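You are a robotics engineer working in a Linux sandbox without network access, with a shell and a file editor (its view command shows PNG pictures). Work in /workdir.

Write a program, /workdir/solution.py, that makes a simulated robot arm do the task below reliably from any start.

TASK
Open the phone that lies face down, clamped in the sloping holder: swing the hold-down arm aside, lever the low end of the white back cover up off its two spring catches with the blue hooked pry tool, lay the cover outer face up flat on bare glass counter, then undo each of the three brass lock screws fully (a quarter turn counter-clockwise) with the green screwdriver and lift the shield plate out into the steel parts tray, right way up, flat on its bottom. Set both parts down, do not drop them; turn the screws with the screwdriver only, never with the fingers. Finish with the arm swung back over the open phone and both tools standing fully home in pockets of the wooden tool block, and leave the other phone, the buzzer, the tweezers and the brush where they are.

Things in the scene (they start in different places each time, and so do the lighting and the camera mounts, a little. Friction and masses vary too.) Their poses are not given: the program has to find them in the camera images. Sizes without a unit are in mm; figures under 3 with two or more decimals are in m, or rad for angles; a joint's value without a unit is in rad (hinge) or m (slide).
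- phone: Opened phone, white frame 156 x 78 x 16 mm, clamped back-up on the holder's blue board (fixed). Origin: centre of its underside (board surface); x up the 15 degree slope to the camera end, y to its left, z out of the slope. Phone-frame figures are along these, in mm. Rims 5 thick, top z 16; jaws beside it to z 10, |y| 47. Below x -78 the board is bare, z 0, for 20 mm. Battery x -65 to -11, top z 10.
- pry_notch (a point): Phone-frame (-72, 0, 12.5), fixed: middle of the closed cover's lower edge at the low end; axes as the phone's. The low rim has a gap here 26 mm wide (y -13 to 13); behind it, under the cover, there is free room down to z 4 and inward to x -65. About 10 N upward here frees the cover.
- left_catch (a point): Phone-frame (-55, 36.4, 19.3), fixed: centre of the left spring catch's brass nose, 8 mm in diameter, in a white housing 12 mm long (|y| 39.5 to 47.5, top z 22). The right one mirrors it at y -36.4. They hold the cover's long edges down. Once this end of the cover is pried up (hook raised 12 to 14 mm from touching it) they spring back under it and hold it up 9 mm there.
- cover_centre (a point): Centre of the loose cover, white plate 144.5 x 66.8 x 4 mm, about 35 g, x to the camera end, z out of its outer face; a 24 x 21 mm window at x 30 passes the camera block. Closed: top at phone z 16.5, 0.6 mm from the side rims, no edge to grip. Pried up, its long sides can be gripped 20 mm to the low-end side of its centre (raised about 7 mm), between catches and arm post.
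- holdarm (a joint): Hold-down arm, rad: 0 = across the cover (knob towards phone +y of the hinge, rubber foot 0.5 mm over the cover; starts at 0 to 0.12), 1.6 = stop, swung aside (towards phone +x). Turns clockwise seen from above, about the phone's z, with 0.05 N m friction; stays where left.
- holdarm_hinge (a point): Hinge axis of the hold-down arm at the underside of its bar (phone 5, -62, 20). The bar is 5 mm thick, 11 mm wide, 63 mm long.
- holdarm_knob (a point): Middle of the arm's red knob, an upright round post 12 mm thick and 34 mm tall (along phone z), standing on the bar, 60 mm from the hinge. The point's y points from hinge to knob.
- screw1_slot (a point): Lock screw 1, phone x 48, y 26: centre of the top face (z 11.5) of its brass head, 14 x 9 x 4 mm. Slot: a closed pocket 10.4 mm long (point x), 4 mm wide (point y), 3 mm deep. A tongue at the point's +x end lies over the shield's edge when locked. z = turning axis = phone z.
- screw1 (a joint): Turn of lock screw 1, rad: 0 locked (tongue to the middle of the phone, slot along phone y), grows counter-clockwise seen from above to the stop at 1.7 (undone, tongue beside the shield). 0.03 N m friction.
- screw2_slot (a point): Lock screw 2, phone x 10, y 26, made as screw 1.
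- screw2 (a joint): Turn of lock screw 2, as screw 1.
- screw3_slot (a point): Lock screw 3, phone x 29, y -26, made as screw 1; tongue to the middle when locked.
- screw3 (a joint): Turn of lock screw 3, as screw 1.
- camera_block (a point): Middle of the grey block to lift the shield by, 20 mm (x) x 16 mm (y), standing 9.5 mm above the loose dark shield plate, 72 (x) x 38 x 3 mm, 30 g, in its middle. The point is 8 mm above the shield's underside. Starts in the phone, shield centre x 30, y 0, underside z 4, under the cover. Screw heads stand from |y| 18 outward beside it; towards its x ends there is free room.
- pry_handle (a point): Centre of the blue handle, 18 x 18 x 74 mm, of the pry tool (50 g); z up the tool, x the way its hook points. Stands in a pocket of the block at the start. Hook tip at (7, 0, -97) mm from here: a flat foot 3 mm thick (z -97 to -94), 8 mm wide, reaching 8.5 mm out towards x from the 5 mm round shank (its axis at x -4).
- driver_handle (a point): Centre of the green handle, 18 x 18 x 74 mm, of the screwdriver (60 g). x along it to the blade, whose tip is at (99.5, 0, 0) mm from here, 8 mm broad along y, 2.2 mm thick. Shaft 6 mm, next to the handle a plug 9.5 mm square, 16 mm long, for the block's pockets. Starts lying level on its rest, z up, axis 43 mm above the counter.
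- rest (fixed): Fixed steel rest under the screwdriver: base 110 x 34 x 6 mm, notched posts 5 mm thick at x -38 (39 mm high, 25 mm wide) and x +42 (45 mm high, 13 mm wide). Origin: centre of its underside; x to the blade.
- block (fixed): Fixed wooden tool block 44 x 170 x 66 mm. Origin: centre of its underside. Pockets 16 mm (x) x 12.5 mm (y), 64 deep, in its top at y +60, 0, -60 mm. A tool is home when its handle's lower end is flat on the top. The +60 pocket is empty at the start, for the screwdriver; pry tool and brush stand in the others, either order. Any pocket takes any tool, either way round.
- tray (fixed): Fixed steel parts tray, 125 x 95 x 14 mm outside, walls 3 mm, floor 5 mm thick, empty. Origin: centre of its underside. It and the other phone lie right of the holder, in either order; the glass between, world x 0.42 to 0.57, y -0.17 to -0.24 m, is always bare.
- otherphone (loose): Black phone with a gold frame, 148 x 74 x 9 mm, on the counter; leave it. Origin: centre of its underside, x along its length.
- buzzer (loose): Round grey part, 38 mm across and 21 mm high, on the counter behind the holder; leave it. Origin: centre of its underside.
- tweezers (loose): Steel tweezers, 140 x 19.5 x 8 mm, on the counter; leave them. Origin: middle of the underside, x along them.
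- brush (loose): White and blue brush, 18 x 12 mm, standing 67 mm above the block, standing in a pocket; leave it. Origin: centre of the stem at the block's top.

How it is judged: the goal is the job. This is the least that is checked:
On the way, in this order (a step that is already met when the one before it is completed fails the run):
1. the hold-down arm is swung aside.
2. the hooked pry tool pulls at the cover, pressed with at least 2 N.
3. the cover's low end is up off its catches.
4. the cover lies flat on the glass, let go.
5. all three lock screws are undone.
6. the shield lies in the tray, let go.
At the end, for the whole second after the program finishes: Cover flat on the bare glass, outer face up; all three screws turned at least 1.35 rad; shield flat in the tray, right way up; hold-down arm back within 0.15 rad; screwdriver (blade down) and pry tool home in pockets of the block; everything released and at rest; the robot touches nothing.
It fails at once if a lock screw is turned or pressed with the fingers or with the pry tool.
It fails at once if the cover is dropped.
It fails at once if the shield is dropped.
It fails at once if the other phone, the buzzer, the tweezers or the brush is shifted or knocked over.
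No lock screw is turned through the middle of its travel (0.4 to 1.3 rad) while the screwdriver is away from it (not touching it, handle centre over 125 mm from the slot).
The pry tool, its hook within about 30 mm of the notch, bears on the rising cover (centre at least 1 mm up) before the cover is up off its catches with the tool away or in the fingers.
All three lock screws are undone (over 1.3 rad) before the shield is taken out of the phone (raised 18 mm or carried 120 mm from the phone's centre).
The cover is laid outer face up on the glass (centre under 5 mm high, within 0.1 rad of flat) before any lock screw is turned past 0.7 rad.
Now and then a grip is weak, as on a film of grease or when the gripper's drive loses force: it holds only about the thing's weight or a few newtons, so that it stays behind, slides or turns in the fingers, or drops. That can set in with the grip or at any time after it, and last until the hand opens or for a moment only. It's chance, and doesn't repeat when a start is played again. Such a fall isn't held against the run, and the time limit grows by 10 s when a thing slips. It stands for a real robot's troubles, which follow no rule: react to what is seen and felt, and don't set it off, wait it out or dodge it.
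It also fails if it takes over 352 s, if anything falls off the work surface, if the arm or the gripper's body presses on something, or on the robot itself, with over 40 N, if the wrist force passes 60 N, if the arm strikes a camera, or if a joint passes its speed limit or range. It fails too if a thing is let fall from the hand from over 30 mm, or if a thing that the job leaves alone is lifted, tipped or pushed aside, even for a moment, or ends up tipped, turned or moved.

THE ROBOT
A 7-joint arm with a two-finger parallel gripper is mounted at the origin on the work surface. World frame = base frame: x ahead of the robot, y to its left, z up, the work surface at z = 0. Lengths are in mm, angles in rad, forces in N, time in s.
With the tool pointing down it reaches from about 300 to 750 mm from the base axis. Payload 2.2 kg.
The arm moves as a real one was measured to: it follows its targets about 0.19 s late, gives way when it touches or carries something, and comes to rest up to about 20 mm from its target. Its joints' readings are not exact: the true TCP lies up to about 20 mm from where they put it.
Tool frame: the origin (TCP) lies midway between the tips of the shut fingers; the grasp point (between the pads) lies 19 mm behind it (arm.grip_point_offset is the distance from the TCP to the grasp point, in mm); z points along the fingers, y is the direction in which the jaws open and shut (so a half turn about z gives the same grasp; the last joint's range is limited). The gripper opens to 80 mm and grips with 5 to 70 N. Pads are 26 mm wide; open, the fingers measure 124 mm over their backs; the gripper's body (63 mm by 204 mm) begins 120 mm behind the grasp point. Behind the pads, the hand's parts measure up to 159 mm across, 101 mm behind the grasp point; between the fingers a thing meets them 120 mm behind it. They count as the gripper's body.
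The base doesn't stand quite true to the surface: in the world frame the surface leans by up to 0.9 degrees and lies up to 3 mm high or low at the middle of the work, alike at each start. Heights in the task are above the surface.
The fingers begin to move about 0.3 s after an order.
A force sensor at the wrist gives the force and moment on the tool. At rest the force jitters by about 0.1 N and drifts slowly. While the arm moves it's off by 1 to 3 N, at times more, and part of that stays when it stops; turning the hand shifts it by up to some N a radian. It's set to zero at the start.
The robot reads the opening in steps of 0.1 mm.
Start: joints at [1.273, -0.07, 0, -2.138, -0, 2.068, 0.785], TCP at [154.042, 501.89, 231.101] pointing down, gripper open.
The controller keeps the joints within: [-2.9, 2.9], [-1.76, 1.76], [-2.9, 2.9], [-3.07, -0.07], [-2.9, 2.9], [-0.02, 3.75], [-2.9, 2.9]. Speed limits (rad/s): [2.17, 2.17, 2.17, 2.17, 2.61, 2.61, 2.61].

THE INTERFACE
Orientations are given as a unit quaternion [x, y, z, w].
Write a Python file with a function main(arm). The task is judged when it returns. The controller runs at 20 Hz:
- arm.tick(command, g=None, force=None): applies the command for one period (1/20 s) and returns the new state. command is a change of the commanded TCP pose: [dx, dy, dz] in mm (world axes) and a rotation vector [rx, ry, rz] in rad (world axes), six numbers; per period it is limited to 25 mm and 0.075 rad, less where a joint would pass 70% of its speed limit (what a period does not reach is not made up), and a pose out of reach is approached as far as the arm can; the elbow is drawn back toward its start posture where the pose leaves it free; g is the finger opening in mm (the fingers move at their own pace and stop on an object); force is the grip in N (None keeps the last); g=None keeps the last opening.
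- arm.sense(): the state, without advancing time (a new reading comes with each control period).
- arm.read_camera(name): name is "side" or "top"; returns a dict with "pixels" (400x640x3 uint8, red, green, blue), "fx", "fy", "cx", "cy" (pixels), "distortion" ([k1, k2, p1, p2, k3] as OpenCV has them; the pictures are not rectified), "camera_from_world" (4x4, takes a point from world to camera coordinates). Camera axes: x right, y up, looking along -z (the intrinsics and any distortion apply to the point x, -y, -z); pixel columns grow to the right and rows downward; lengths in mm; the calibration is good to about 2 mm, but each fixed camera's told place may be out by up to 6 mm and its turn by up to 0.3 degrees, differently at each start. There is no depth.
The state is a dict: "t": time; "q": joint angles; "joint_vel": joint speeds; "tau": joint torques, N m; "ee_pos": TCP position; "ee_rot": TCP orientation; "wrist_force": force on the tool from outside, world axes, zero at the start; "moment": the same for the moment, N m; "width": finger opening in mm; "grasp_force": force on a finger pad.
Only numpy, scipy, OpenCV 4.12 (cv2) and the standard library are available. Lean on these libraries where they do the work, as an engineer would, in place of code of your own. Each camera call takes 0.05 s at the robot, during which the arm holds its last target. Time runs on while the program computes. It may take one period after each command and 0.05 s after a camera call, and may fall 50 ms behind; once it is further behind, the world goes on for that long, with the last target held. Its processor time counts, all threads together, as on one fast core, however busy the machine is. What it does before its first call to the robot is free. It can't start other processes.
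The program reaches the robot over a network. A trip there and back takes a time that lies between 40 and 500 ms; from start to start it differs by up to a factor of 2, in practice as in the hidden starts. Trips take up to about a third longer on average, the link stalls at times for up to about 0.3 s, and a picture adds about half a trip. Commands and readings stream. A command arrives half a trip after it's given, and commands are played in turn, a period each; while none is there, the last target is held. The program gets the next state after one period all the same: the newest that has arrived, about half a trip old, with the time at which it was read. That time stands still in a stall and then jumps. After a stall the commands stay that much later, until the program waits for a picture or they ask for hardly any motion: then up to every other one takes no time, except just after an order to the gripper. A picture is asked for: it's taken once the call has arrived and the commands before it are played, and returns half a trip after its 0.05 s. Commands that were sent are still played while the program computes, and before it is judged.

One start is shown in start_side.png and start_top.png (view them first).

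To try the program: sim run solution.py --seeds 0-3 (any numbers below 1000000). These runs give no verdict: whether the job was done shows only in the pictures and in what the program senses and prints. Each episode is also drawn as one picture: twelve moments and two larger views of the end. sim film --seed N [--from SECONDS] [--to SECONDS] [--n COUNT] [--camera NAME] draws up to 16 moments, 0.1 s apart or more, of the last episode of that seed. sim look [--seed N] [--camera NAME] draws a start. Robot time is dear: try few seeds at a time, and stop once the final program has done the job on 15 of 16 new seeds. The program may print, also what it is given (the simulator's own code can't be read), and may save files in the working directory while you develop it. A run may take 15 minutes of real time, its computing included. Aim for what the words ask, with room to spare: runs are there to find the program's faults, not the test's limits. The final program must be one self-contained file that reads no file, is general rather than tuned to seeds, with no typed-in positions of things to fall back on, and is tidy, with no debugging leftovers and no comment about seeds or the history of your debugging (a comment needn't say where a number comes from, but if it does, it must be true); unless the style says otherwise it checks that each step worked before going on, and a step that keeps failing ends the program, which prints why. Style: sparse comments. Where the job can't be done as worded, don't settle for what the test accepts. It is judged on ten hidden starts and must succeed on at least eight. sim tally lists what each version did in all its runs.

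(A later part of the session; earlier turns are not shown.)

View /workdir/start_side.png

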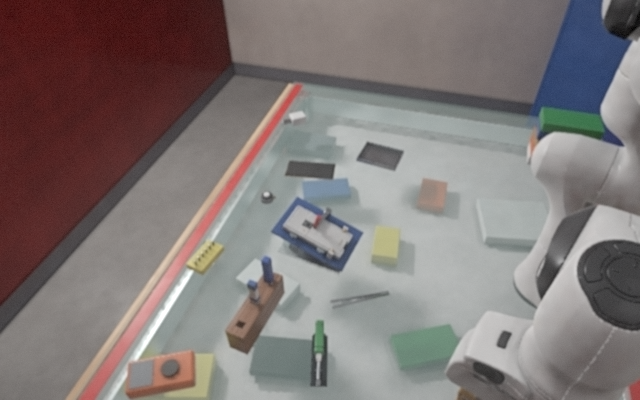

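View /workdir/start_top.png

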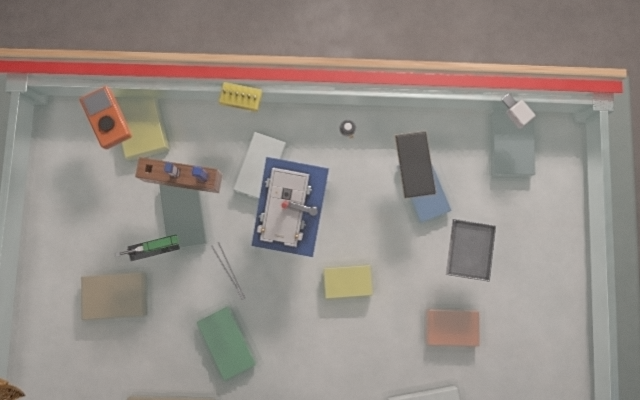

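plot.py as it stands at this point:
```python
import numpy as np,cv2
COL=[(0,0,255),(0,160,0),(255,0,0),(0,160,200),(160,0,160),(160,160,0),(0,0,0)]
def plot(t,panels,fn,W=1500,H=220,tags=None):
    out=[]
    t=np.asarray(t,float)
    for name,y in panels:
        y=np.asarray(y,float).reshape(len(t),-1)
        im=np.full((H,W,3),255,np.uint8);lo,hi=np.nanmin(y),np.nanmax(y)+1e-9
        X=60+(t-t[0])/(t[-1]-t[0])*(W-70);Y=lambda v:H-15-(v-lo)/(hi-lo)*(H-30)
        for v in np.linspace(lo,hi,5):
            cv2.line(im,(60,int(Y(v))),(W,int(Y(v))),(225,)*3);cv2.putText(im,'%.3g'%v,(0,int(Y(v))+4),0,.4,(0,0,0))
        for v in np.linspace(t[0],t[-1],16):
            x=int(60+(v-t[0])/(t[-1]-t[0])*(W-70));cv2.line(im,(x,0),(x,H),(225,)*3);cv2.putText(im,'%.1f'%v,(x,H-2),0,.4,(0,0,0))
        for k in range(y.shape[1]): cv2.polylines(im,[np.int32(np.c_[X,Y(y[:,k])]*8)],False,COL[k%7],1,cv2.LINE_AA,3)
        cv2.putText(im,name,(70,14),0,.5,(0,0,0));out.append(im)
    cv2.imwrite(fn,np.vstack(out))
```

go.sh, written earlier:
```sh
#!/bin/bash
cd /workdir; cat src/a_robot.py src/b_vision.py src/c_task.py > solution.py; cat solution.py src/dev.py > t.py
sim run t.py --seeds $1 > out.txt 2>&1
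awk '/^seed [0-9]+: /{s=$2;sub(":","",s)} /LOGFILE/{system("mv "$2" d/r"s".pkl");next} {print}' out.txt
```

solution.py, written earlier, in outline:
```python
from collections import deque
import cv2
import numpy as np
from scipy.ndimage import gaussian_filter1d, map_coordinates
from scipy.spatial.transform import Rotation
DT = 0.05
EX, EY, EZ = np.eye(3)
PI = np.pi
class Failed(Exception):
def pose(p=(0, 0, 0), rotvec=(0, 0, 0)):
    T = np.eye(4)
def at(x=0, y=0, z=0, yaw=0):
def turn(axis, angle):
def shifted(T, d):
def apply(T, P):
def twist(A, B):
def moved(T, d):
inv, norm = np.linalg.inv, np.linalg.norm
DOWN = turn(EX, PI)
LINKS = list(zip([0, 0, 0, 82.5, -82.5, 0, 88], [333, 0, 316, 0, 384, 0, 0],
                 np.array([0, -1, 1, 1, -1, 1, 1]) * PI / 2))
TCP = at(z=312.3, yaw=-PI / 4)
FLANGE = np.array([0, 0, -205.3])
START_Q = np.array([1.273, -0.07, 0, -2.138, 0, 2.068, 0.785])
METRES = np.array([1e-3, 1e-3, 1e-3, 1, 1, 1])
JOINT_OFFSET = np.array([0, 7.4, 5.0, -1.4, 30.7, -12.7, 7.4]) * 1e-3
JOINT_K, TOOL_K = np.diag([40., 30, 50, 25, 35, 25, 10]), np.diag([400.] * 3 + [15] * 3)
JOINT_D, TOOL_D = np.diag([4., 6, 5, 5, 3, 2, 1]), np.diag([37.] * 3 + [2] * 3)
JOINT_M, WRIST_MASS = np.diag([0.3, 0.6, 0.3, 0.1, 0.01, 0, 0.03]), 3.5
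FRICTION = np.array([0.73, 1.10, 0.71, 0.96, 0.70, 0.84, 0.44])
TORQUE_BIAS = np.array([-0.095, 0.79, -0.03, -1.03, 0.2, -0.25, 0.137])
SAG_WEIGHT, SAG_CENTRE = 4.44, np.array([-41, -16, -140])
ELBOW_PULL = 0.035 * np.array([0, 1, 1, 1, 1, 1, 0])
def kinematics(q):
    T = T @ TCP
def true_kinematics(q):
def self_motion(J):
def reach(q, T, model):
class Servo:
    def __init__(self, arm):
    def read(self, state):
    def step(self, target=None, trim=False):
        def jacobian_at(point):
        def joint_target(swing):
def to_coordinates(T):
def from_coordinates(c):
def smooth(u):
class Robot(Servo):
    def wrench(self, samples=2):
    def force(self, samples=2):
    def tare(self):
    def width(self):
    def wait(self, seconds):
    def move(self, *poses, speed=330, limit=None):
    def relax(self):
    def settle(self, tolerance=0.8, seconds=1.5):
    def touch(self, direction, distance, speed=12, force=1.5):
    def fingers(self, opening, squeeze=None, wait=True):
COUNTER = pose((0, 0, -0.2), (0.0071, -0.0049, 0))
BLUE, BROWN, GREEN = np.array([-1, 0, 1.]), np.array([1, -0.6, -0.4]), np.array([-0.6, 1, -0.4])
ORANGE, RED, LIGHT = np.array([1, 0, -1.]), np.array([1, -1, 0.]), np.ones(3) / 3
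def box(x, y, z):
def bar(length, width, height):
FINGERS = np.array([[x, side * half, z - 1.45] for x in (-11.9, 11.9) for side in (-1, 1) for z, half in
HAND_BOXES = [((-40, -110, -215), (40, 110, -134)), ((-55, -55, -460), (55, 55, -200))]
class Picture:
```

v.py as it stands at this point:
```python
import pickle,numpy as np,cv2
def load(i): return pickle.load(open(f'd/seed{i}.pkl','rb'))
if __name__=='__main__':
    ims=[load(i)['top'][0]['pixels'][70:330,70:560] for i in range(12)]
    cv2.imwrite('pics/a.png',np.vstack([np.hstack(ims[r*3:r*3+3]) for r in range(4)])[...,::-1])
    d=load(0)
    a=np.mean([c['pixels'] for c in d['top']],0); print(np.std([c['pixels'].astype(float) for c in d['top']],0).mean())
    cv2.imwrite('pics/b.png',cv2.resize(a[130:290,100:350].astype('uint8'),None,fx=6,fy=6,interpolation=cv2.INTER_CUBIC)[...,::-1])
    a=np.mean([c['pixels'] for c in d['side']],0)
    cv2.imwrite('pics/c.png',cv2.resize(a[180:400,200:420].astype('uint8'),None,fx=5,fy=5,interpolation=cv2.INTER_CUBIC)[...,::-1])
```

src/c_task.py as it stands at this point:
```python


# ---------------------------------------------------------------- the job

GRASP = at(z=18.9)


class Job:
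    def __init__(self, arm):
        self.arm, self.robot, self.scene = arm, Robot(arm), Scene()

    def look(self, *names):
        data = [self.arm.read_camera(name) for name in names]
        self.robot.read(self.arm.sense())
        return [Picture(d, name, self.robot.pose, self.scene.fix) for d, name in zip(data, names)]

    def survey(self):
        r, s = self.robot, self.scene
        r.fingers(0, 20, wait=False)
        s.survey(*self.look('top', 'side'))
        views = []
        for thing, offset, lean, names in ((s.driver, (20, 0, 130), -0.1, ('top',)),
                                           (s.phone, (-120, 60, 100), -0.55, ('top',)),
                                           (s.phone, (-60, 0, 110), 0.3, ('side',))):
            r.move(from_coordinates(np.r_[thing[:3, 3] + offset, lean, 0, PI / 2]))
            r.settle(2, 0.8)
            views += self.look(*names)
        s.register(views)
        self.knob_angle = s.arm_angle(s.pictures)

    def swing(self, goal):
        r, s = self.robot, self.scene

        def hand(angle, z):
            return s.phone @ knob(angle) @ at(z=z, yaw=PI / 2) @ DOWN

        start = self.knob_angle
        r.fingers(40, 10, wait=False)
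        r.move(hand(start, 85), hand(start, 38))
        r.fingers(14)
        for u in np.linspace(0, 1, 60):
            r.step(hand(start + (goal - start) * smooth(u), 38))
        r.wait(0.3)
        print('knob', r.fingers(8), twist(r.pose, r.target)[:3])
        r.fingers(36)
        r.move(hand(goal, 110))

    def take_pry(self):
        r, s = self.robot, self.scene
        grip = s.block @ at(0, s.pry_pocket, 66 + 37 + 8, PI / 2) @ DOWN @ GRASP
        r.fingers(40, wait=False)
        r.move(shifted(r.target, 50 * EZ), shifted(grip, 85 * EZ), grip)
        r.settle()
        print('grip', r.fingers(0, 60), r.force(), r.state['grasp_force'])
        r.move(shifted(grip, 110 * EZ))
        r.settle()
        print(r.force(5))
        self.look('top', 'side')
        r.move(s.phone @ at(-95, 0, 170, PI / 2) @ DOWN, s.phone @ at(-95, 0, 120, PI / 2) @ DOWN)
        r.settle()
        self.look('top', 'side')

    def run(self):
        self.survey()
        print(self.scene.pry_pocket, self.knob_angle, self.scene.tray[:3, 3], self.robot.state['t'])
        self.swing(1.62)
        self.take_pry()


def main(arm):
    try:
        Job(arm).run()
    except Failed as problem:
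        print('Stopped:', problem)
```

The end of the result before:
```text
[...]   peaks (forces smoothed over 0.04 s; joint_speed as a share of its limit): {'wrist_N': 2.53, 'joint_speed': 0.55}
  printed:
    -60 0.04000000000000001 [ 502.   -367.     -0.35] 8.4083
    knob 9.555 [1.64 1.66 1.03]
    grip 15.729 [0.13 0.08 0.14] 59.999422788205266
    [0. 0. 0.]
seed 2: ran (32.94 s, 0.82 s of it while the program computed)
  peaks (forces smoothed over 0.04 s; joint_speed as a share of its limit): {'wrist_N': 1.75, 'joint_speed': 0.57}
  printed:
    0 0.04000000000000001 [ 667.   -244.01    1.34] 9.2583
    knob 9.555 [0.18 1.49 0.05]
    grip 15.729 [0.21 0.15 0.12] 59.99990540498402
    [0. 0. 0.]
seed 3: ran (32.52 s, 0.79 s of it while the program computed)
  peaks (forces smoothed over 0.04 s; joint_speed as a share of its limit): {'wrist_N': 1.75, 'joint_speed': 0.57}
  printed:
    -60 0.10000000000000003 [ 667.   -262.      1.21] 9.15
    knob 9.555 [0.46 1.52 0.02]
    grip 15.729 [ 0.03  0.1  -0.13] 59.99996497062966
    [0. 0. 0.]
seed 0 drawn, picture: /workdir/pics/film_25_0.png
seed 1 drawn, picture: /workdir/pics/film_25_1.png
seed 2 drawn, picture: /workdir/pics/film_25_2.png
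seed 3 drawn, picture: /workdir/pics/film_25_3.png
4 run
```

```bash
cd /workdir; cat > u.py <<'E'
import pickle,sys
from solution import *
from plot import plot
np.set_printoptions(precision=2,suppress=True,linewidth=200)
def load(sd):
    log,pics,sc=pickle.load(open(f'd/r{sd}.pkl','rb'));s=Scene();vars(s).update(sc)
    P=[Picture(p['data'],p['name'],p['hand'],s.fix) for p in pics]
    for a,b in zip(P,pics):a.t=b['t']
    return log,P,s
def crop(p,X,S=4,n=300):
    c=p.project(np.array(X,float));M=np.array([[S,0,n/2-c[0]*S],[0,S,n/2-c[1]*S]])
    im=cv2.warpAffine(p.pixels,M,(n,n),flags=cv2.INTER_CUBIC).clip(0,255).astype('uint8');cv2.putText(im,'%.1f'%p.t,(2,12),0,.4,(255,0,0));return im
def sheet(T,k,fn='pics/a.png'):
    T=T+[T[0]*0]*(-len(T)%k);cv2.imwrite(fn,np.vstack([np.hstack(T[i:i+k]) for i in range(0,len(T),k)])[...,::-1])
E
python3 - <<'E'
from u import *
T=[]
for sd in range(4):
    log,P,s=load(sd)
    T+=[crop(p,apply(p.hand,[0,0,40]),5,360) for p in P[-4:]]
sheet(T,4)
E
```

View /workdir/pics/a.png

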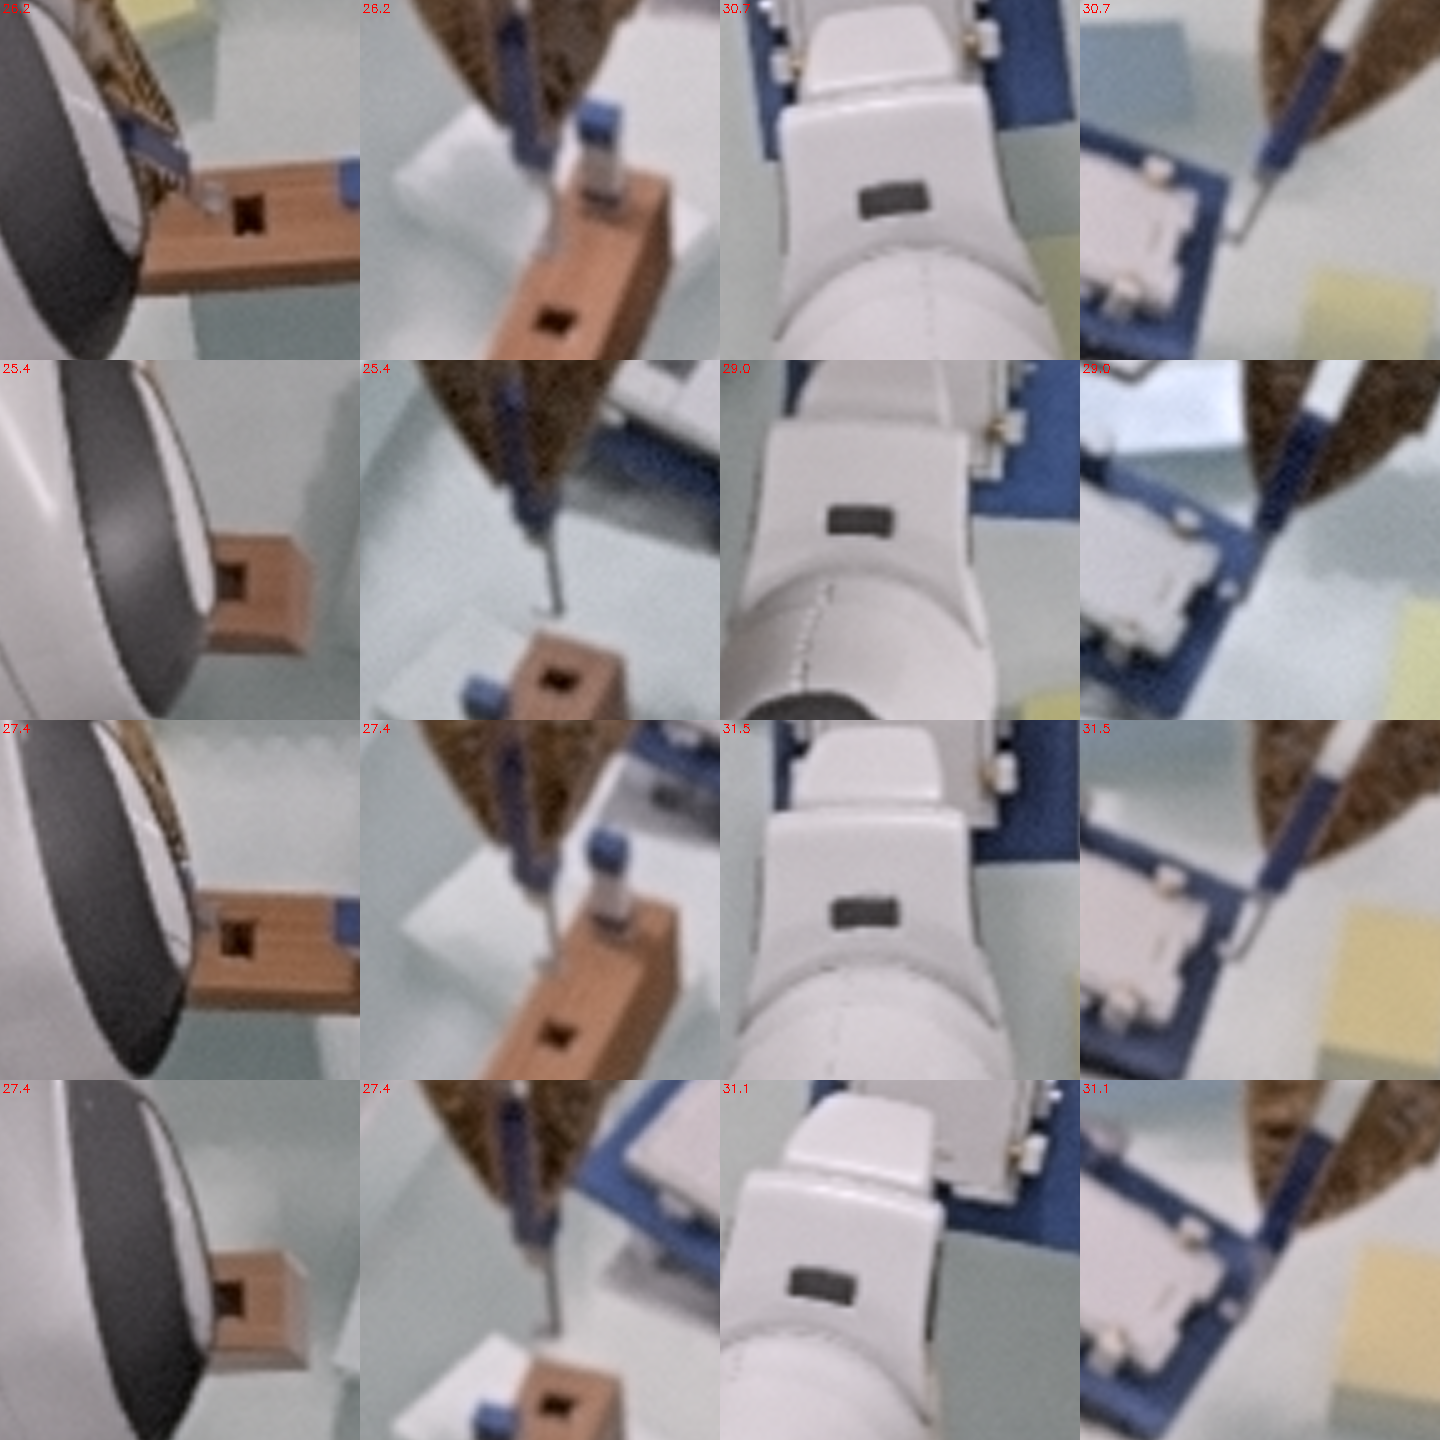

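```bash
cd /workdir; python3 - <<'E'
s=open('src/c_task.py').read()
a=s.index("    def take_pry");b=s.index("def main")
s=s[:a]+'''    def hold(self, frame, weight):
        self.in_hand = inv(self.robot.pose) @ frame
        self.robot.tip, self.robot.load = self.in_hand[:3, 3], weight

    def hand_for(self, frame):
        return frame @ inv(self.in_hand)

    def carry(self, *frames, **options):
        return self.robot.move(*map(self.hand_for, frames), **options)

    def held(self, hand=None):
        return (self.robot.pose if hand is None else hand) @ self.in_hand

    def let_go(self, opening):
        self.robot.load = 0
        self.robot.fingers(opening)
        self.robot.tip = np.zeros(3)

    def pocket(self, y, length):
        return self.scene.block @ at(0, y, 66 - length)

    def draw(self, pocket, length):
        r = self.robot
        grip = at(z=length + 45, yaw=PI / 2) @ DOWN @ GRASP
        r.fingers(40, wait=False)
        r.move(self.overhead(r.target), shifted(pocket @ grip, 80 * EZ), pocket @ grip)
        r.settle()
        print('grip', r.fingers(0, 60), r.force(), twist(r.pose, r.target))
        self.hold(r.pose @ inv(grip), 0.55)
        home = self.held()
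        self.carry(home @ at(z=85), speed=150)
        return home

    def overhead(self, T, height=185):
        return shifted(T, max(0, height - T[2, 3]) * EZ)

    def seat(self, home):
        r = self.robot
        for dx, dy in SEARCH:
            self.carry(home @ at(dx, dy, 68))
            r.settle(0.5)
            contact = r.touch(-home[:3, 2], 75, 28, 3)
            where = (inv(home) @ self.held(contact))[:3, 3]
            print('seat', where, r.force(), r.state['t'])
            if where[2] < 3:
                break
        r.wait(0.3)
        self.let_go(34)

    def feel(self, direction, distance, speed=10, force=1.2):
        phone = self.scene.phone
        contact = self.robot.touch(phone[:3, :3] @ direction, distance, speed, force)
        print('feel', direction, None if contact is None else (inv(phone) @ self.held(contact))[:3, 3], phone[:3, :3].T @ self.robot.force(), self.robot.state['t'])
        return None if contact is None else (inv(phone) @ self.held(contact))[:3, 3]

    def pry(self):
        r, s = self.robot, self.scene
        home = self.draw(self.pocket(s.pry_pocket, 60), 60)
        P = s.phone
        self.carry(home @ at(z=150), P @ at(-89, 0, 90), P @ at(-89, 0, 9))
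        r.settle(1.5)
        floor = self.feel(-EZ, 20)[2]
        self.carry(P @ at(-85, 0, floor + 6.5))
        r.settle()
        x = self.feel(EX, 20)[0] - 0.7
        self.carry(P @ at(x, 0, floor + 6.5))
        r.wait(0.4)
        up = P[:3, 2]
        for goal in np.arange(6.5, 45, 0.5):
            z = (inv(P) @ self.held())[2, 3] - floor
            lead = min(goal, z + 2)
            r.push = up * (goal - lead) * 0.7
            r.step(self.hand_for(P @ at(x, 0, floor + lead)))
            if r.fresh and int(goal * 2) % 3 == 0:
                print(goal, (inv(P) @ self.held())[:3, 3], P[:3, :3].T @ r.force(1))
            if z > 20.5:
                break
        r.push = np.zeros(3)
        self.carry(P @ at(x, 0, floor + 23))
        r.wait(0.5)
        print('top', (inv(P) @ self.held())[:3, 3], P[:3, :3].T @ r.force(1))
        self.carry(P @ at(x - 1, 0, floor + 15), speed=20)
        self.carry(P @ at(-89, 0, floor + 15), P @ at(-89, 0, floor + 6))
        r.settle(1.5)
        self.feel(-EZ, 20)
        self.carry(P @ at(-89, 0, 90), home @ at(z=150), home @ at(z=68))
        self.seat(home)
        r.move(self.overhead(r.target))
        self.look('top', 'side')

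    def move_cover(self):
        r, s = self.robot, self.scene
        cover = s.phone @ at(72.5, 0, 12.5) @ turn(EY, 0.07) @ at(-72.25)
        grip = at(-20, 0, -1.2) @ DOWN
        r.fingers(80, wait=False)
        r.move(self.overhead(cover @ grip), cover @ at(z=8) @ grip)
        r.settle()
        print('rim', r.touch(-cover[:3, 2], 7, 12), (inv(cover) @ r.pose)[:3, 3])
        r.move(cover @ grip)
        r.settle()
        print('grip', r.fingers(0, 30), r.force(), (inv(cover) @ r.pose)[:3, 3])
        self.hold(r.pose @ inv(grip), 0.35)
        print(self.carry(shifted(cover, s.phone[:3, 2] * 25), speed=50, limit=8))
        spot = on_counter(BARE_GLASS)
        self.carry(shifted(cover, s.phone[:3, 2] * 70), spot @ at(z=130), spot @ at(z=10))
        r.settle(1.5)
        self.look('side')
        contact = r.touch(-EZ, 20)
        print('down', (inv(spot) @ self.held(contact))[:3, 3], r.width())
        r.wait(0.3)
        self.let_go(80)
        r.move(shifted(r.target, 60 * EZ), self.overhead(r.target))

    def stand_driver(self):
        r, s = self.robot, self.scene
        grip = turn(EY, -PI / 4) @ DOWN @ GRASP
        r.fingers(45, wait=False)
        r.move(self.overhead(s.driver @ grip @ at(z=-60), 200), s.driver @ grip @ at(z=-45), s.driver @ grip)
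        r.settle()
        print('grip', r.fingers(0, 60), r.force(), twist(r.pose, r.target))
        self.hold(r.pose @ inv(grip) @ at(99.5) @ turn(EY, -PI / 2), 0.6)
        home = self.pocket(60, 62.5)
        end = self.hand_for(home @ at(z=110))
        via = from_coordinates(np.r_[(r.target[:2, 3] + end[:2, 3]) / 2, 230, 0.1, -0.1, 2.3])
        r.move(shifted(r.target, 50 * EZ), via, end, self.hand_for(home @ at(z=68)))
        self.look('top', 'side')
        self.seat(home)
        r.move(r.target @ at(z=-55))
        self.look('top', 'side')

    def unscrew(self):
        r, s = self.robot, self.scene
        home = self.draw(self.pocket(60, 62.5), 62.5)
        P = s.phone

        def tip(x, y, z, yaw=0):
            return P @ at(x, y, z, PI + yaw)

        self.carry(home @ at(z=160), tip(75.5, 24, 90), tip(75.5, 24, 23))
        r.settle(1)
        dz = self.feel(-EZ, 16)[2] - 16
        self.carry(tip(75.5, 24, dz + 19), tip(67.5, 25, dz + 19), tip(67.5, 25, dz + 13))
        r.settle(1)
        dx = self.feel(EX, 10, 8, 0.9)[0] - 71.9
        self.carry(tip(dx + 66, 25, dz + 13))
        r.settle(1)
        dy = self.feel(EY, 10, 8, 0.9)[1] - 30
        print('offset', dx, dy, dz)
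        P = P @ at(dx, dy, dz)
        for x, y in SCREWS:
            here = (inv(P) @ self.held(r.target))[:3, 3]
            self.carry(tip(here[0], min(here[1], 28), 24), tip(x, y, 24), tip(x, y, 14))
            for ex, ey in SEARCH:
                self.carry(tip(x + ex, y + ey, 14))
                r.settle(0.35)
                where = self.feel(-EZ, 9, 8, 1.5) - (dx, dy, dz)
                print('slot', where - (x, y, 0))
                if where[2] < 9.7:
                    break
            r.push = -3 * P[:3, 2]
            for i, a in enumerate(np.r_[1.7 * smooth(np.linspace(0, 1, 50)), np.arange(1.7, 2.2, 0.0125)]):
                r.step(self.hand_for(tip(x + ex, y + ey, 8, a)))
                now = inv(tip(x, y, 0)) @ self.held()
                torque = r.wrench()[3:] @ P[:3, 2]
                if i % 6 == 0:
                    print('  ', now[:3, 3], round(np.arctan2(now[1, 0], now[0, 0]), 2), round(torque, 3), P[:3, :3].T @ r.force())
                if torque < -0.2 and a > 1.7:
                    break
            r.push = np.zeros(3)
            a = np.arctan2(now[1, 0], now[0, 0])
            print('turned', a, torque)
            self.carry(tip(x + ex, y + ey, 8.5, a - 0.22))
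            self.carry(tip(x + ex, y + ey, 24, a - 0.22))
        self.carry(tip(x, y, 90, 1.7), home @ at(z=160), home @ at(z=68))
        self.seat(home)
        r.move(self.overhead(r.target))
        self.look('top', 'side')

    def move_shield(self):
        r, s = self.robot, self.scene
        shield = s.phone @ at(30, 0, 4)
        grip = at(z=4.5, yaw=PI / 2) @ DOWN
        r.fingers(34, wait=False)
        r.move(self.overhead(shield @ grip), shield @ at(z=25) @ grip)
        r.move(shield @ grip, speed=50)
        r.settle()
        print('grip', r.fingers(0, 30), r.force(), (inv(shield) @ r.pose)[:3, 3])
        self.hold(r.pose @ inv(grip), 0.3)
        print(self.carry(shield @ at(z=22), speed=40, limit=8))
        spot = s.tray @ at(z=5)
        self.carry(shield @ at(z=75), spot @ at(z=120), spot @ at(z=10))
        r.settle(1.5)
        contact = r.touch(-EZ, 20)
        print('down', (inv(spot) @ self.held(contact))[:3, 3], r.width())
        r.wait(0.3)
        self.let_go(36)
        r.move(self.overhead(r.target))
        self.look('top', 'side')

    def run(self):
        self.survey()
        for step in (lambda: self.swing(1.62), self.pry, self.move_cover, self.stand_driver, self.unscrew, self.move_shield, lambda: self.swing(0.02)):
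            print('=====', step.__name__, self.robot.state['t'])
            step()
        self.robot.move(self.overhead(shifted(self.robot.target, (-150, 200, 0)), 250))
        self.look('top', 'side')


'''+s[b:]
s=s.replace("GRASP = at(z=18.9)\n","""GRASP = at(z=18.9)
SCREWS = (48, 26), (10, 26), (29, -26)
BARE_GLASS = 490, -203, 0
SEARCH = [(0, 0), (1.3, 0), (-1.3, 0), (0, 1.6), (0, -1.6), (1.3, 1.6), (-1.3, -1.6), (1.3, -1.6), (-1.3, 1.6)]
""")
s=s.replace("r.fingers(14)","r.fingers(11.5)").replace("        print('knob', r.fingers(8), twist(r.pose, r.target)[:3])\n","        self.knob_angle = goal\n")
open('src/c_task.py','w').write(s)
E
./go.sh 0
```

```text
seed 0: stopped at 173.42 s: the program stopped with an error, or used up its computing time (173.42 s, 0.83 s of it while the program computed)
  peaks (forces smoothed over 0.04 s; joint_speed as a share of its limit): {'wrist_N': 7.28, 'joint_speed': 0.5}
  printed:
    Traceback (most recent call last):
      File "/workdir/t.py", line 802, in main
        try:_main(arm)
            ~~~~~^^^^^
      File "/workdir/t.py", line 778, in main
        Job(arm).run()
        ~~~~~~~~~~~~^^
      File "/workdir/t.py", line 771, in run
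        step()
        ~~~~^^
      File "/workdir/t.py", line 708, in unscrew
        dz = self.feel(-EZ, 16)[2] - 16
             ~~~~~~~~~~~~~~~~~~^^^
    TypeError: 'NoneType' object is not subscriptable
    ===== <lambda> 8.7833
    ===== pry 16.4
    grip 15.729 [ 0.07  0.23 -0.18] [-0.19  0.   -0.36 -0.    0.   -0.  ]
    feel [-0. -0. -1.] [-88.4   -0.13   0.55] [-0.09 -0.09  1.55] 28.8417
    feel [1. 0. 0.] [-70.61   0.34   6.2 ] [-1.27  0.03  0.4 ] 33.0417
    7.5 [-70.66  -0.27   6.37] [-0.74  0.06  0.26]
    9.0 [-70.68  -0.27   6.36] [-0.5   0.02  0.18]
    10.5 [-71.09  -0.11   6.51] [-0.14 -0.21 -0.16]
    12.0 [-70.75  -0.06   8.41] [-0.9  -0.05  0.16]
    13.5 [-70.7   -0.09   9.03] [-0.65  0.05  0.05]
    15.0 [-70.54  -0.31   9.81] [-1.02 -0.07 -0.19]
    16.5 [-70.7   -0.21  11.79] [ 0.2   0.07 -2.27]
    18.0 [-70.65  -0.18  12.01] [ 0.06 -0.16 -2.46]
    19.5 [-70.59  -0.18  12.29] [-0.02 -0.29 -2.15]
    21.0 [-70.48  -0.12  14.28] [-1.    0.06  0.17]
    22.5 [-69.7   -0.27  14.84] [-0.93 -0.25 -0.58]
    24.0 [-69.37  -0.44  15.17] [-0.58 -0.23 -0.87]
    25.5 [-68.28  -0.37  18.68] [-1.2   0.2  -0.19]
    27.0 [-67.96  -0.39  21.55] [-1.27 -0.11  0.14]
    top [-72.62   0.04  22.78] [-0.28  0.21 -0.13]
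    feel [-0. -0. -1.] [-88.76  -0.4    0.53] [-0.5   0.02  2.96] 39.8333
    seat [-0.21 -0.35 -0.18] [-2.27 -1.03 12.55] 47.2833
    ===== move_cover 49.9583
    rim None [-20.7   -0.06  -1.2 ]
    grip 61.446 [-0.16  0.22  0.03] [-20.16   0.04  -0.85]
    True
    down [-0.26 -0.4   1.01] 61.739999999999995
    ===== stand_driver 66.3917
    grip 14.847 [ 0.14  0.01 -0.46] [ 0.27 -0.02  0.59  0.    0.   -0.  ]
    seat [-64.05  14.63 132.5 ] [0.23 0.02 0.1 ] 86.9417
    seat [-71.79  10.89 134.18] [ 0.15 -0.06 -0.05] 94.9
    seat [-76.72   8.2  135.47] [ 0.19  0.04 -0.06] 102.8583
    seat [-88.08   2.59 138.29] [-0.16  0.04 -0.  ] 110.85
    seat [-101.84   -5.03  141.74] [-0.08 -0.1   0.13] 118.8583
    seat [-110.45   -9.73  143.75] [0.03 0.25 0.12] 126.8917
    seat [-123.64  -16.57  147.14] [ 0.03  0.03 -0.08] 134.9417
    seat [-130.84  -21.12  149.21] [0.06 0.06 0.15] 143.0
    seat [-139.64  -25.97  150.84] [-0.05 -0.06  0.05] 151.0417
    ===== unscrew 153.4417
    grip 0.882 [-0.02  0.07  0.08] [-162.82  -79.56  138.03   -0.3     0.5    -0.97]
    feel [-0. -0. -1.] None [-0.07  0.18 -0.1 ] 173.3417
seed 0 drawn, picture: /workdir/pics/film_26_0.png
1 run
```

View /workdir/pics/film_26_0.png

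```bash
cd /workdir; python3 - <<'E'
from u import *
log,P,s=load(0);G=lambda k:np.array([l[k] for l in log]);t=G('t')
m=(t>66)&(t<88)
plot(t[m],[('q',G('q')[m]),('qc',G('qc')[m]),('qr',G('qr')[m]),('w',G('width')[m])],'pics/p0.png',H=300)
for l in log:
    if 33.3<l['t']<36:print(l['t'],(s.phone[:3,:3].T@(l['wrist_force']-l['zero'][:3])),(inv(s.phone)@l['P'])[:3,3],l['push'][2].round(1))
E
```

View /workdir/pics/p0.png

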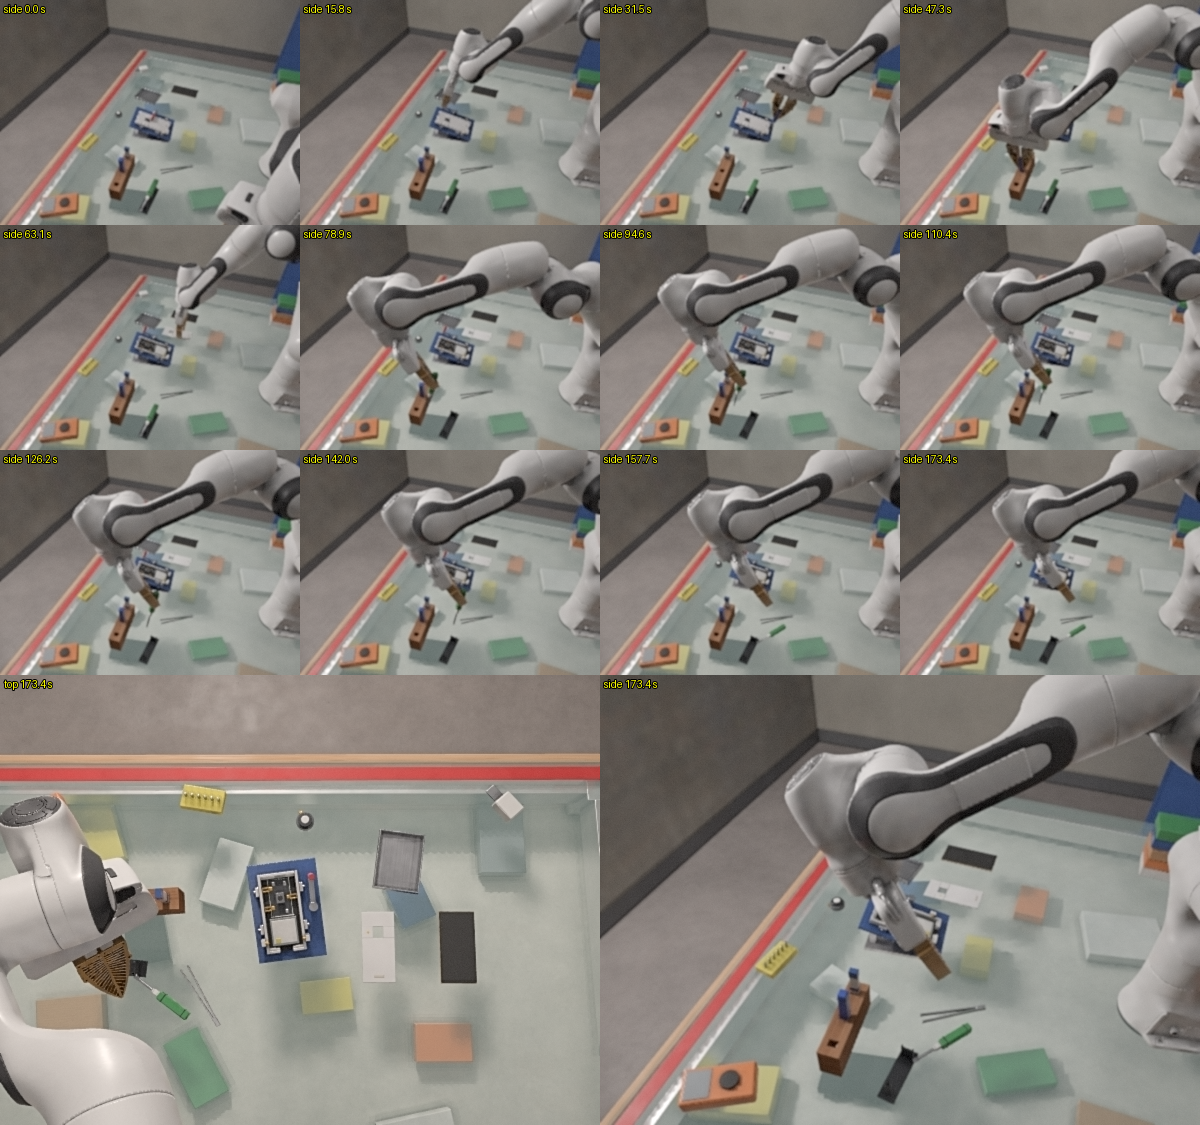

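```text
33.3417 [-1.7  -0.13  0.63] [-69.6    0.39  91.5 ] 0.0
33.3917 [-2.2   0.31  0.8 ] [-69.5    0.43  91.4 ] 0.0
33.4417 [-2.09  0.04  0.71] [-69.41   0.44  91.28] 0.0
33.4917 [-1.27  0.56  0.12] [-69.46   0.43  91.17] 0.0
33.5417 [-0.54 -0.25 -0.01] [-69.68   0.38  91.11] 0.0
33.5833 [-2.41 -0.21  0.28] [-69.32   0.39  91.2 ] 0.0
33.6417 [ 0.12  0.1  -0.03] [-69.75   0.34  91.09] 0.0
33.6917 [ 0.01  0.28 -0.09] [-70.02   0.16  91.22] 0.0
33.725 [-0.34  0.2   0.12] [-70.24   0.02  91.4 ] 0.0
33.7833 [-0.43 -0.26 -0.16] [-70.71  -0.11  91.83] 0.0
33.8333 [ 0.75 -0.43  0.89] [-70.45  -0.2   92.4 ] 0.0
33.8917 [-0.76 -0.04  0.31] [-70.38  -0.29  92.49] 0.0
33.9417 [-0.74  0.06  0.26] [-70.39  -0.32  92.47] 0.0
33.9917 [-0.54 -0.11  0.14] [-70.41  -0.31  92.46] 0.1
34.0417 [-0.53 -0.05  0.21] [-70.41  -0.32  92.46] 0.5
34.0917 [-0.5   0.02  0.18] [-70.41  -0.32  92.46] 0.8
34.1333 [-0.12 -0.2   0.04] [-70.56  -0.31  92.43] 1.1
34.1917 [-0.18 -0.17 -0.03] [-70.76  -0.21  92.5 ] 1.5
34.225 [-0.14 -0.21 -0.16] [-70.88  -0.15  92.61] 1.8
34.2917 [-0.22 -0.03 -0.07] [-70.97  -0.09  93.24] 2.1
34.3417 [0.14 0.09 0.02] [-70.92  -0.06  93.93] 2.0
34.3917 [-0.9  -0.05  0.16] [-70.83  -0.05  94.51] 1.8
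34.4417 [-0.24 -0.11 -0.09] [-70.92  -0.02  94.74] 1.8
34.475 [-0.08  0.09 -0.02] [-70.89  -0.04  94.91] 2.0
34.5333 [-0.65  0.05  0.05] [-70.89  -0.07  95.13] 2.2
34.575 [-0.76 -0.26  0.06] [-70.87  -0.12  95.31] 2.4
34.6417 [-0.87  0.01 -0.1 ] [-70.89  -0.2   95.59] 2.6
34.6917 [-1.02 -0.07 -0.19] [-70.86  -0.26  95.91] 2.7
34.7333 [-0.19 -0.16 -0.29] [-70.97  -0.26  96.39] 2.9
34.7833 [ 0.41  0.15 -2.16] [-70.95  -0.22  97.26] 2.9
34.8417 [ 0.2   0.07 -2.27] [-71.01  -0.19  97.89] 2.6
34.8917 [ 0.01  0.04 -1.46] [-70.98  -0.15  98.  ] 2.5
34.9417 [-0.11 -0.17 -1.95] [-70.97  -0.14  98.04] 2.8
34.9917 [ 0.06 -0.16 -2.46] [-70.95  -0.16  98.11] 3.1
35.0417 [-0.1   0.03 -1.9 ] [-70.91  -0.18  98.17] 3.4
35.0917 [-0.06 -0.31 -1.98] [-70.87  -0.19  98.28] 3.7
35.1417 [-0.02 -0.29 -2.15] [-70.8   -0.19  98.39] 4.0
35.1917 [-0.1  -0.18 -2.04] [-70.77  -0.2   98.72] 4.2
35.2417 [-0.27 -0.37 -0.83] [-70.74  -0.19  99.52] 4.3
35.2917 [-1.    0.06  0.17] [-70.65  -0.17 100.38] 4.1
35.3417 [ 0.02 -0.07 -0.22] [-70.17  -0.28 100.71] 3.9
35.3917 [-0.75 -0.02 -0.55] [-69.97  -0.29 100.86] 4.0
35.4417 [-0.93 -0.25 -0.58] [-69.9   -0.32 100.94] 4.2
35.4917 [-0.86 -0.2  -0.71] [-69.79  -0.38 101.05] 4.5
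35.5333 [-0.9  -0.22 -0.5 ] [-69.69  -0.42 101.14] 4.8
35.5917 [-0.58 -0.23 -0.87] [-69.55  -0.49 101.27] 5.1
35.6333 [-0.4  -0.03 -1.54] [-69.42  -0.5  101.67] 5.3
35.6917 [-0.32  0.09 -0.65] [-69.07  -0.45 103.1 ] 5.4
35.7417 [-1.2   0.2  -0.19] [-68.69  -0.4  104.78] 4.8
35.7833 [-0.39  0.18 -0.33] [-68.68  -0.35 105.95] 4.0
35.8417 [-1.31  0.53  0.25] [-68.5   -0.36 107.17] 3.5
35.8833 [-1.27 -0.11  0.14] [-68.63  -0.41 107.65] 3.0
35.9417 [-1.25  0.11  0.11] [-68.67  -0.44 108.23] 0.0
35.9833 [-1.19  0.07  0.18] [-68.67  -0.44 108.6 ] 0.0
```

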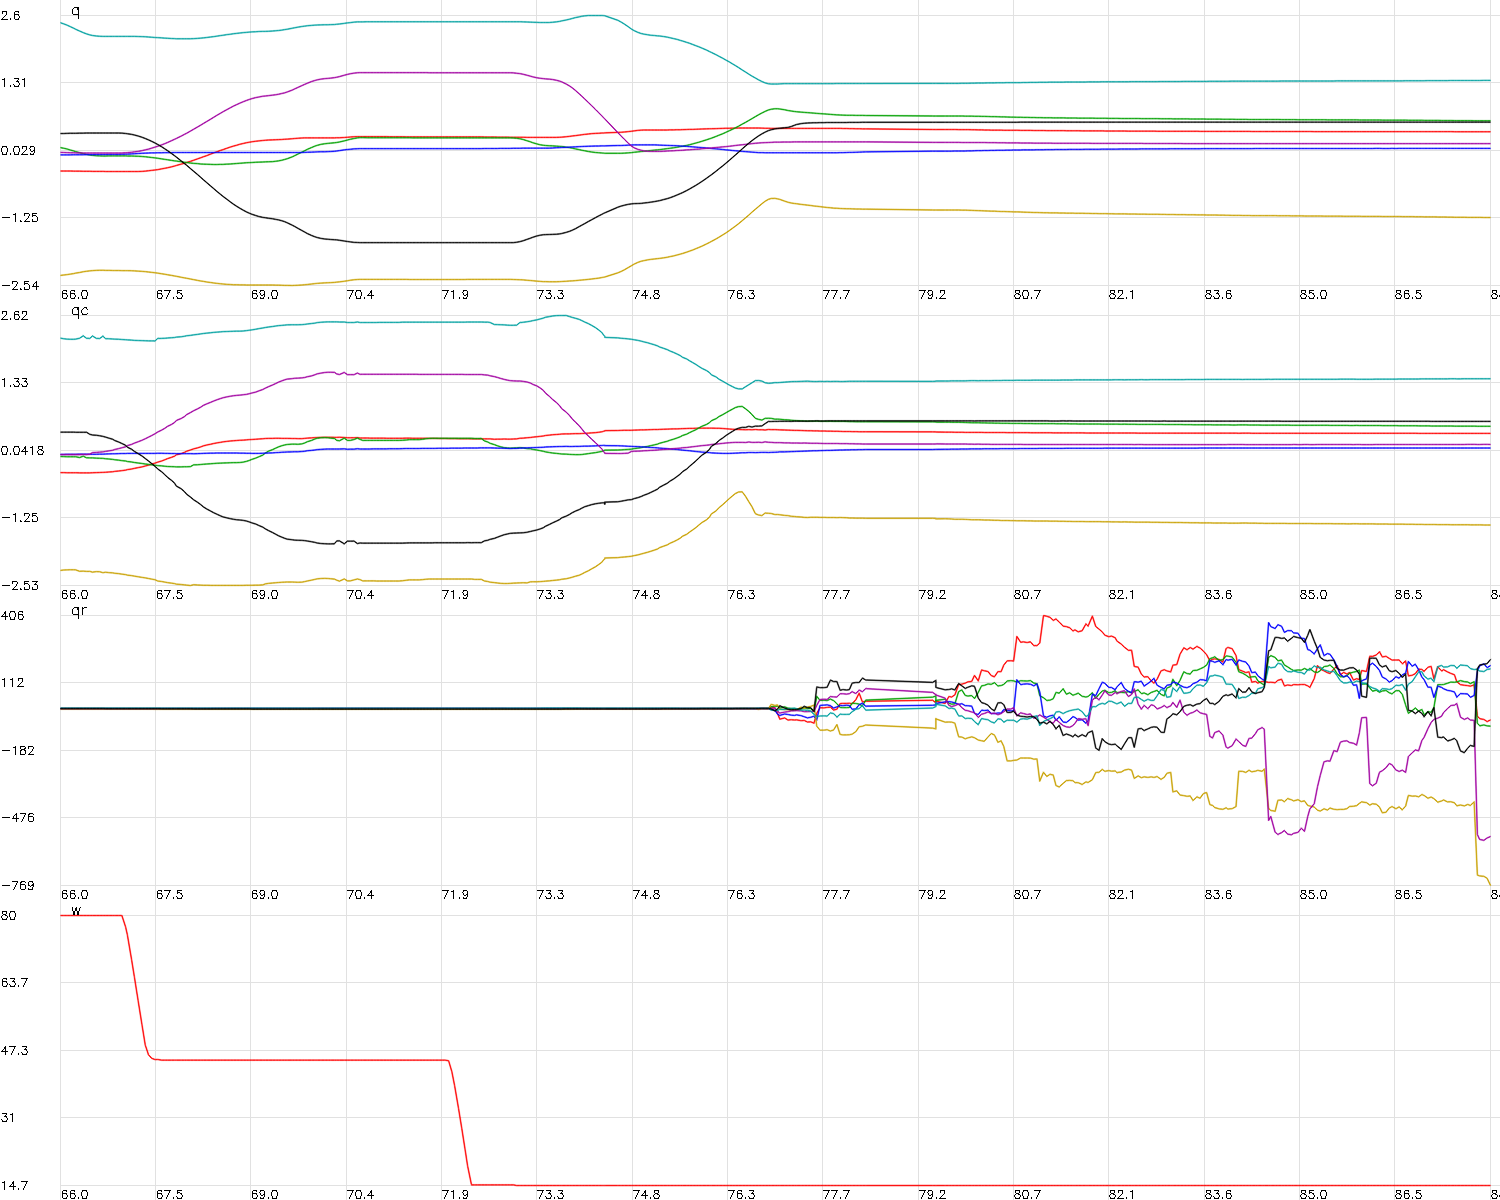

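```bash
cd /workdir; python3 - <<'E'
s=open('src/c_task.py').read()
s=s.replace("@ at(99.5) @ turn(EY, -PI / 2), 0.6)","@ at(99.5) @ turn(EY, -PI / 2) @ at(yaw=PI), 0.6)")
s=s.replace("np.arange(6.5, 45, 0.5)","np.minimum(np.arange(6.5, 100, 2), np.arange(22, 45.3, 0.5))").replace("if r.fresh and int(goal * 2) % 3 == 0:","if r.fresh:")
s=s.replace("lead = min(goal, z + 2)","lead = min(goal, max(z + 3, 16))")
open('src/c_task.py','w').write(s)
E
./go.sh 1
```

```text
seed 1: ran (173.77 s, 0.97 s of it while the program computed)
  peaks (forces smoothed over 0.04 s; joint_speed as a share of its limit): {'wrist_N': 8.24, 'joint_speed': 0.57}
  printed:
    ===== <lambda> 8.4417
    ===== pry 16.0417
    grip 15.729 [-0.11 -0.12 -0.04] [ 0.06  0.1  -0.31  0.    0.   -0.  ]
    feel [-0. -0. -1.] [-88.2    0.19   0.74] [-0.88 -0.16  3.55] 27.5417
    feel [1. 0. 0.] [-71.01  -0.06   6.12] [-1.51  0.36  0.4 ] 30.7417
    6.5 [-70.87   0.15   6.63] [-1.82  0.22  0.25]
    8.5 [-71.03   0.12   6.46] [-0.84  0.36  0.17]
    10.5 [-71.15   0.11   6.35] [-0.24  0.3   0.05]
    12.5 [-71.12   0.07   6.37] [-0.32  0.16  0.18]
    14.5 [-71.23   0.03   6.36] [-0.09 -0.02  0.27]
    16.5 [-71.33  -0.02   6.42] [-0.13  0.05  0.3 ]
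    18.5 [-71.43  -0.03   6.5 ] [-0.31  0.19  0.3 ]
    20.5 [-71.62  -0.07   6.63] [-0.31  0.05  0.2 ]
    22.5 [-71.29  -0.     7.3 ] [-0.79  0.43 -1.19]
    24.5 [-71.18  -0.05   8.82] [-0.77  0.01 -0.09]
    26.5 [-71.44  -0.1   10.83] [-0.04  0.05 -0.66]
    27.5 [-71.61  -0.13  13.18] [-0.2   0.42 -1.97]
    28.0 [-71.7   -0.14  14.68] [-0.04  0.11 -1.5 ]
    28.5 [-71.06  -0.1   16.12] [-0.46  0.02 -0.25]
    29.0 [-70.75  -0.04  16.54] [-0.87 -0.13 -0.92]
    29.5 [-70.12   0.    17.2 ] [-1.05  0.03 -0.33]
    30.0 [-69.09   0.07  18.32] [-0.78  0.16  0.24]
    30.5 [-68.07   0.16  19.63] [-2.05  0.53  0.09]
    31.0 [-68.12   0.12  21.71] [-2.29  0.79 -0.06]
    31.5 [-67.79   0.16  23.16] [-2.95  0.38  0.5 ]
    top [-72.78   0.07  21.88] [-0.19  0.16 -0.01]
    feel [-0. -0. -1.] [-89.19  -0.07   0.71] [-1.12  0.07  5.08] 36.125
    seat [-1.28 -0.61 59.46] [-0.79 -0.43  4.1 ] 41.5333
    seat [ 0.7  -0.16 -0.09] [-1.1  -0.32  4.7 ] 46.3917
    ===== move_cover 48.9333
    rim None [-20.83  -0.23  -0.86]
    grip 63.650999999999996 [0.1  0.07 0.08] [-19.73  -0.01  -0.81]
    True
    down [-0.91 -0.06  1.05] 63.650999999999996
    ===== stand_driver 64.4917
    grip 15.876000000000001 [-0.78 -0.63  1.14] [-0.55  0.11  0.09  0.    0.   -0.  ]
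    seat [-0.45 -1.31 -1.7 ] [-2.07 -0.17  5.88] 79.4
    ===== unscrew 81.6667
    grip 15.729 [ 0.09  0.05 -0.11] [ 0.19  0.25 -0.25 -0.   -0.   -0.  ]
    feel [-0. -0. -1.] [74.7  24.07 16.4 ] [-0.57  0.04  2.81] 96.6583
    feel [1. 0. 0.] [73.34 25.12 13.31] [-1.03  0.03  0.55] 99.4167
    feel [0. 1. 0.] [66.83 28.37 13.23] [ 0.13 -0.88  0.23] 101.3583
    offset 1.4362949293079907 -1.630140552667143 0.3973207707038853
    feel [-0. -0. -1.] [48.89 24.32  8.98] [-0.39  0.12  1.81] 105.1167
    slot [-0.54 -0.05  8.59]
       [0.37 0.05 8.56] -0.0 -0.003 [-0.33  0.07  2.07]
       [-0.02 -0.04  8.41] -0.0 0.014 [-0.1   0.42  2.06]
       [-0.09 -0.07  8.46] 0.04 -0.008 [-0.46 -0.1   3.95]
       [-0.13 -0.1   8.48] 0.22 0.019 [-1.45 -1.42  2.91]
       [-0.08  0.08  8.43] 0.53 0.012 [-3.3  -2.91  4.96]
       [-0.09  0.09  8.43] 0.89 0.054 [-2.96 -4.84  5.66]
       [-0.11  0.12  8.43] 1.27 0.095 [-1.95 -7.27  4.86]
       [-0.13  0.14  8.45] 1.55 0.157 [-1.55 -8.26  5.39]
       [-0.13  0.15  8.45] 1.68 0.17 [-0.66 -9.12  4.39]
       [-0.11  0.13  8.43] 1.7 0.157 [-0.6  -9.12  4.79]
       [-0.17  0.39  8.42] 1.77 0.164 [ 2.75 -9.51  3.23]
       [-0.22  0.41  8.43] 1.84 0.18 [ 2.95 -9.27  3.06]
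       [-0.22  0.38  8.43] 1.92 0.179 [ 3.43 -9.03  3.02]
       [-0.22  0.36  8.44] 1.99 0.188 [ 4.   -8.99  3.43]
       [-0.21  0.32  8.43] 2.07 0.191 [ 4.23 -9.23  2.79]
       [-0.23  0.27  8.44] 2.14 0.196 [ 4.76 -8.97  2.38]
    turned 2.142501847585009 0.19624479679486273
    feel [-0. -0. -1.] [10.99 24.18  8.98] [-0.24  0.11  1.69] 117.1667
    slot [-0.45 -0.19  8.58]
       [0.3  0.14 8.58] 0.0 -0.004 [-0.27  0.13  1.74]
       [0.27 0.11 8.5 ] 0.0 -0.005 [-0.29  0.12  1.85]
       [0.31 0.11 8.47] 0.04 -0.007 [0.09 0.33 3.08]
       [0.32 0.06 8.46] 0.21 -0.007 [-1.04 -0.62  3.13]
       [0.29 0.14 8.46] 0.53 0.0 [-1.34 -2.7   3.72]
       [0.29 0.18 8.47] 0.87 0.041 [-1.74 -5.16  3.14]
       [0.29 0.17 8.46] 1.26 0.093 [-0.27 -7.02  3.55]
       [0.3  0.2  8.45] 1.48 0.151 [ 0.43 -7.53  3.76]
       [0.31 0.17 8.44] 1.66 0.14 [ 0.79 -8.93  3.53]
       [0.29 0.17 8.45] 1.7 0.145 [ 1.18 -9.    3.75]
       [0.31 0.18 8.44] 1.71 0.133 [ 1.48 -8.92  3.55]
       [0.3  0.15 8.45] 1.8 0.158 [ 1.43 -9.32  3.68]
       [0.29 0.19 8.45] 1.87 0.17 [ 2.5  -9.56  3.85]
       [0.31 0.2  8.45] 1.95 0.179 [ 2.75 -9.57  3.74]
       [0.3  0.18 8.45] 2.02 0.17 [ 2.77 -9.34  3.7 ]
       [0.3  0.16 8.44] 2.1 0.182 [ 3.46 -9.5   3.87]
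    turned 2.099858889287466 0.18169698485790922
    feel [-0. -0. -1.] [ 29.97 -27.78   9.  ] [-0.7   0.09  1.84] 129.7167
    slot [-0.46 -0.15  8.6 ]
       [0.28 0.15 8.58] -0.0 -0.005 [-0.69  0.06  2.28]
       [-0.11  0.14  8.41] -0.0 0.005 [-0.76 -0.    2.89]
       [-0.22  0.08  8.47] 0.04 -0.01 [-0.05  0.18  3.24]
       [-0.28  0.02  8.52] 0.21 0.003 [-2.17 -0.75  3.76]
       [-0.03  0.36  8.38] 0.51 0.003 [-3.71 -2.34  6.46]
       [-0.03  0.39  8.39] 0.87 0.043 [-4.07 -5.04  6.09]
       [-0.04  0.39  8.39] 1.22 0.09 [-3.23 -6.82  6.55]
       [-0.03  0.33  8.38] 1.54 0.138 [-1.58 -8.46  5.67]
       [-0.03  0.3   8.38] 1.68 0.149 [-0.59 -8.74  5.44]
       [-0.03  0.31  8.38] 1.7 0.151 [ 0.01 -9.08  5.7 ]
       [-0.05  0.32  8.4 ] 1.76 0.161 [ 0.13 -9.3   5.72]
       [-0.01  0.29  8.37] 1.84 0.161 [ 0.88 -9.18  5.53]
       [-0.02  0.28  8.39] 1.91 0.161 [ 1.02 -9.02  5.64]
       [-0.03  0.26  8.38] 1.99 0.172 [ 1.78 -9.26  5.45]
       [-0.03  0.23  8.39] 2.05 0.195 [ 2.02 -9.63  5.56]
       [-0.03  0.23  8.39] 2.09 0.181 [ 1.84 -9.81  5.45]
    turned 2.0896668804583802 0.18116528882242583
    seat [ 0.53  0.17 -0.2 ] [-1.29 -0.71  4.93] 143.6667
    ===== move_shield 146.35
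    grip 17.198999999999998 [-0.41  0.17  0.46] [ 0.06 -0.07  4.35]
    True
    down [-0.84  0.19 -2.93] 17.198999999999998
    ===== <lambda> 160.7917
seed 1 drawn, picture: /workdir/pics/film_27_1.png
1 run
```

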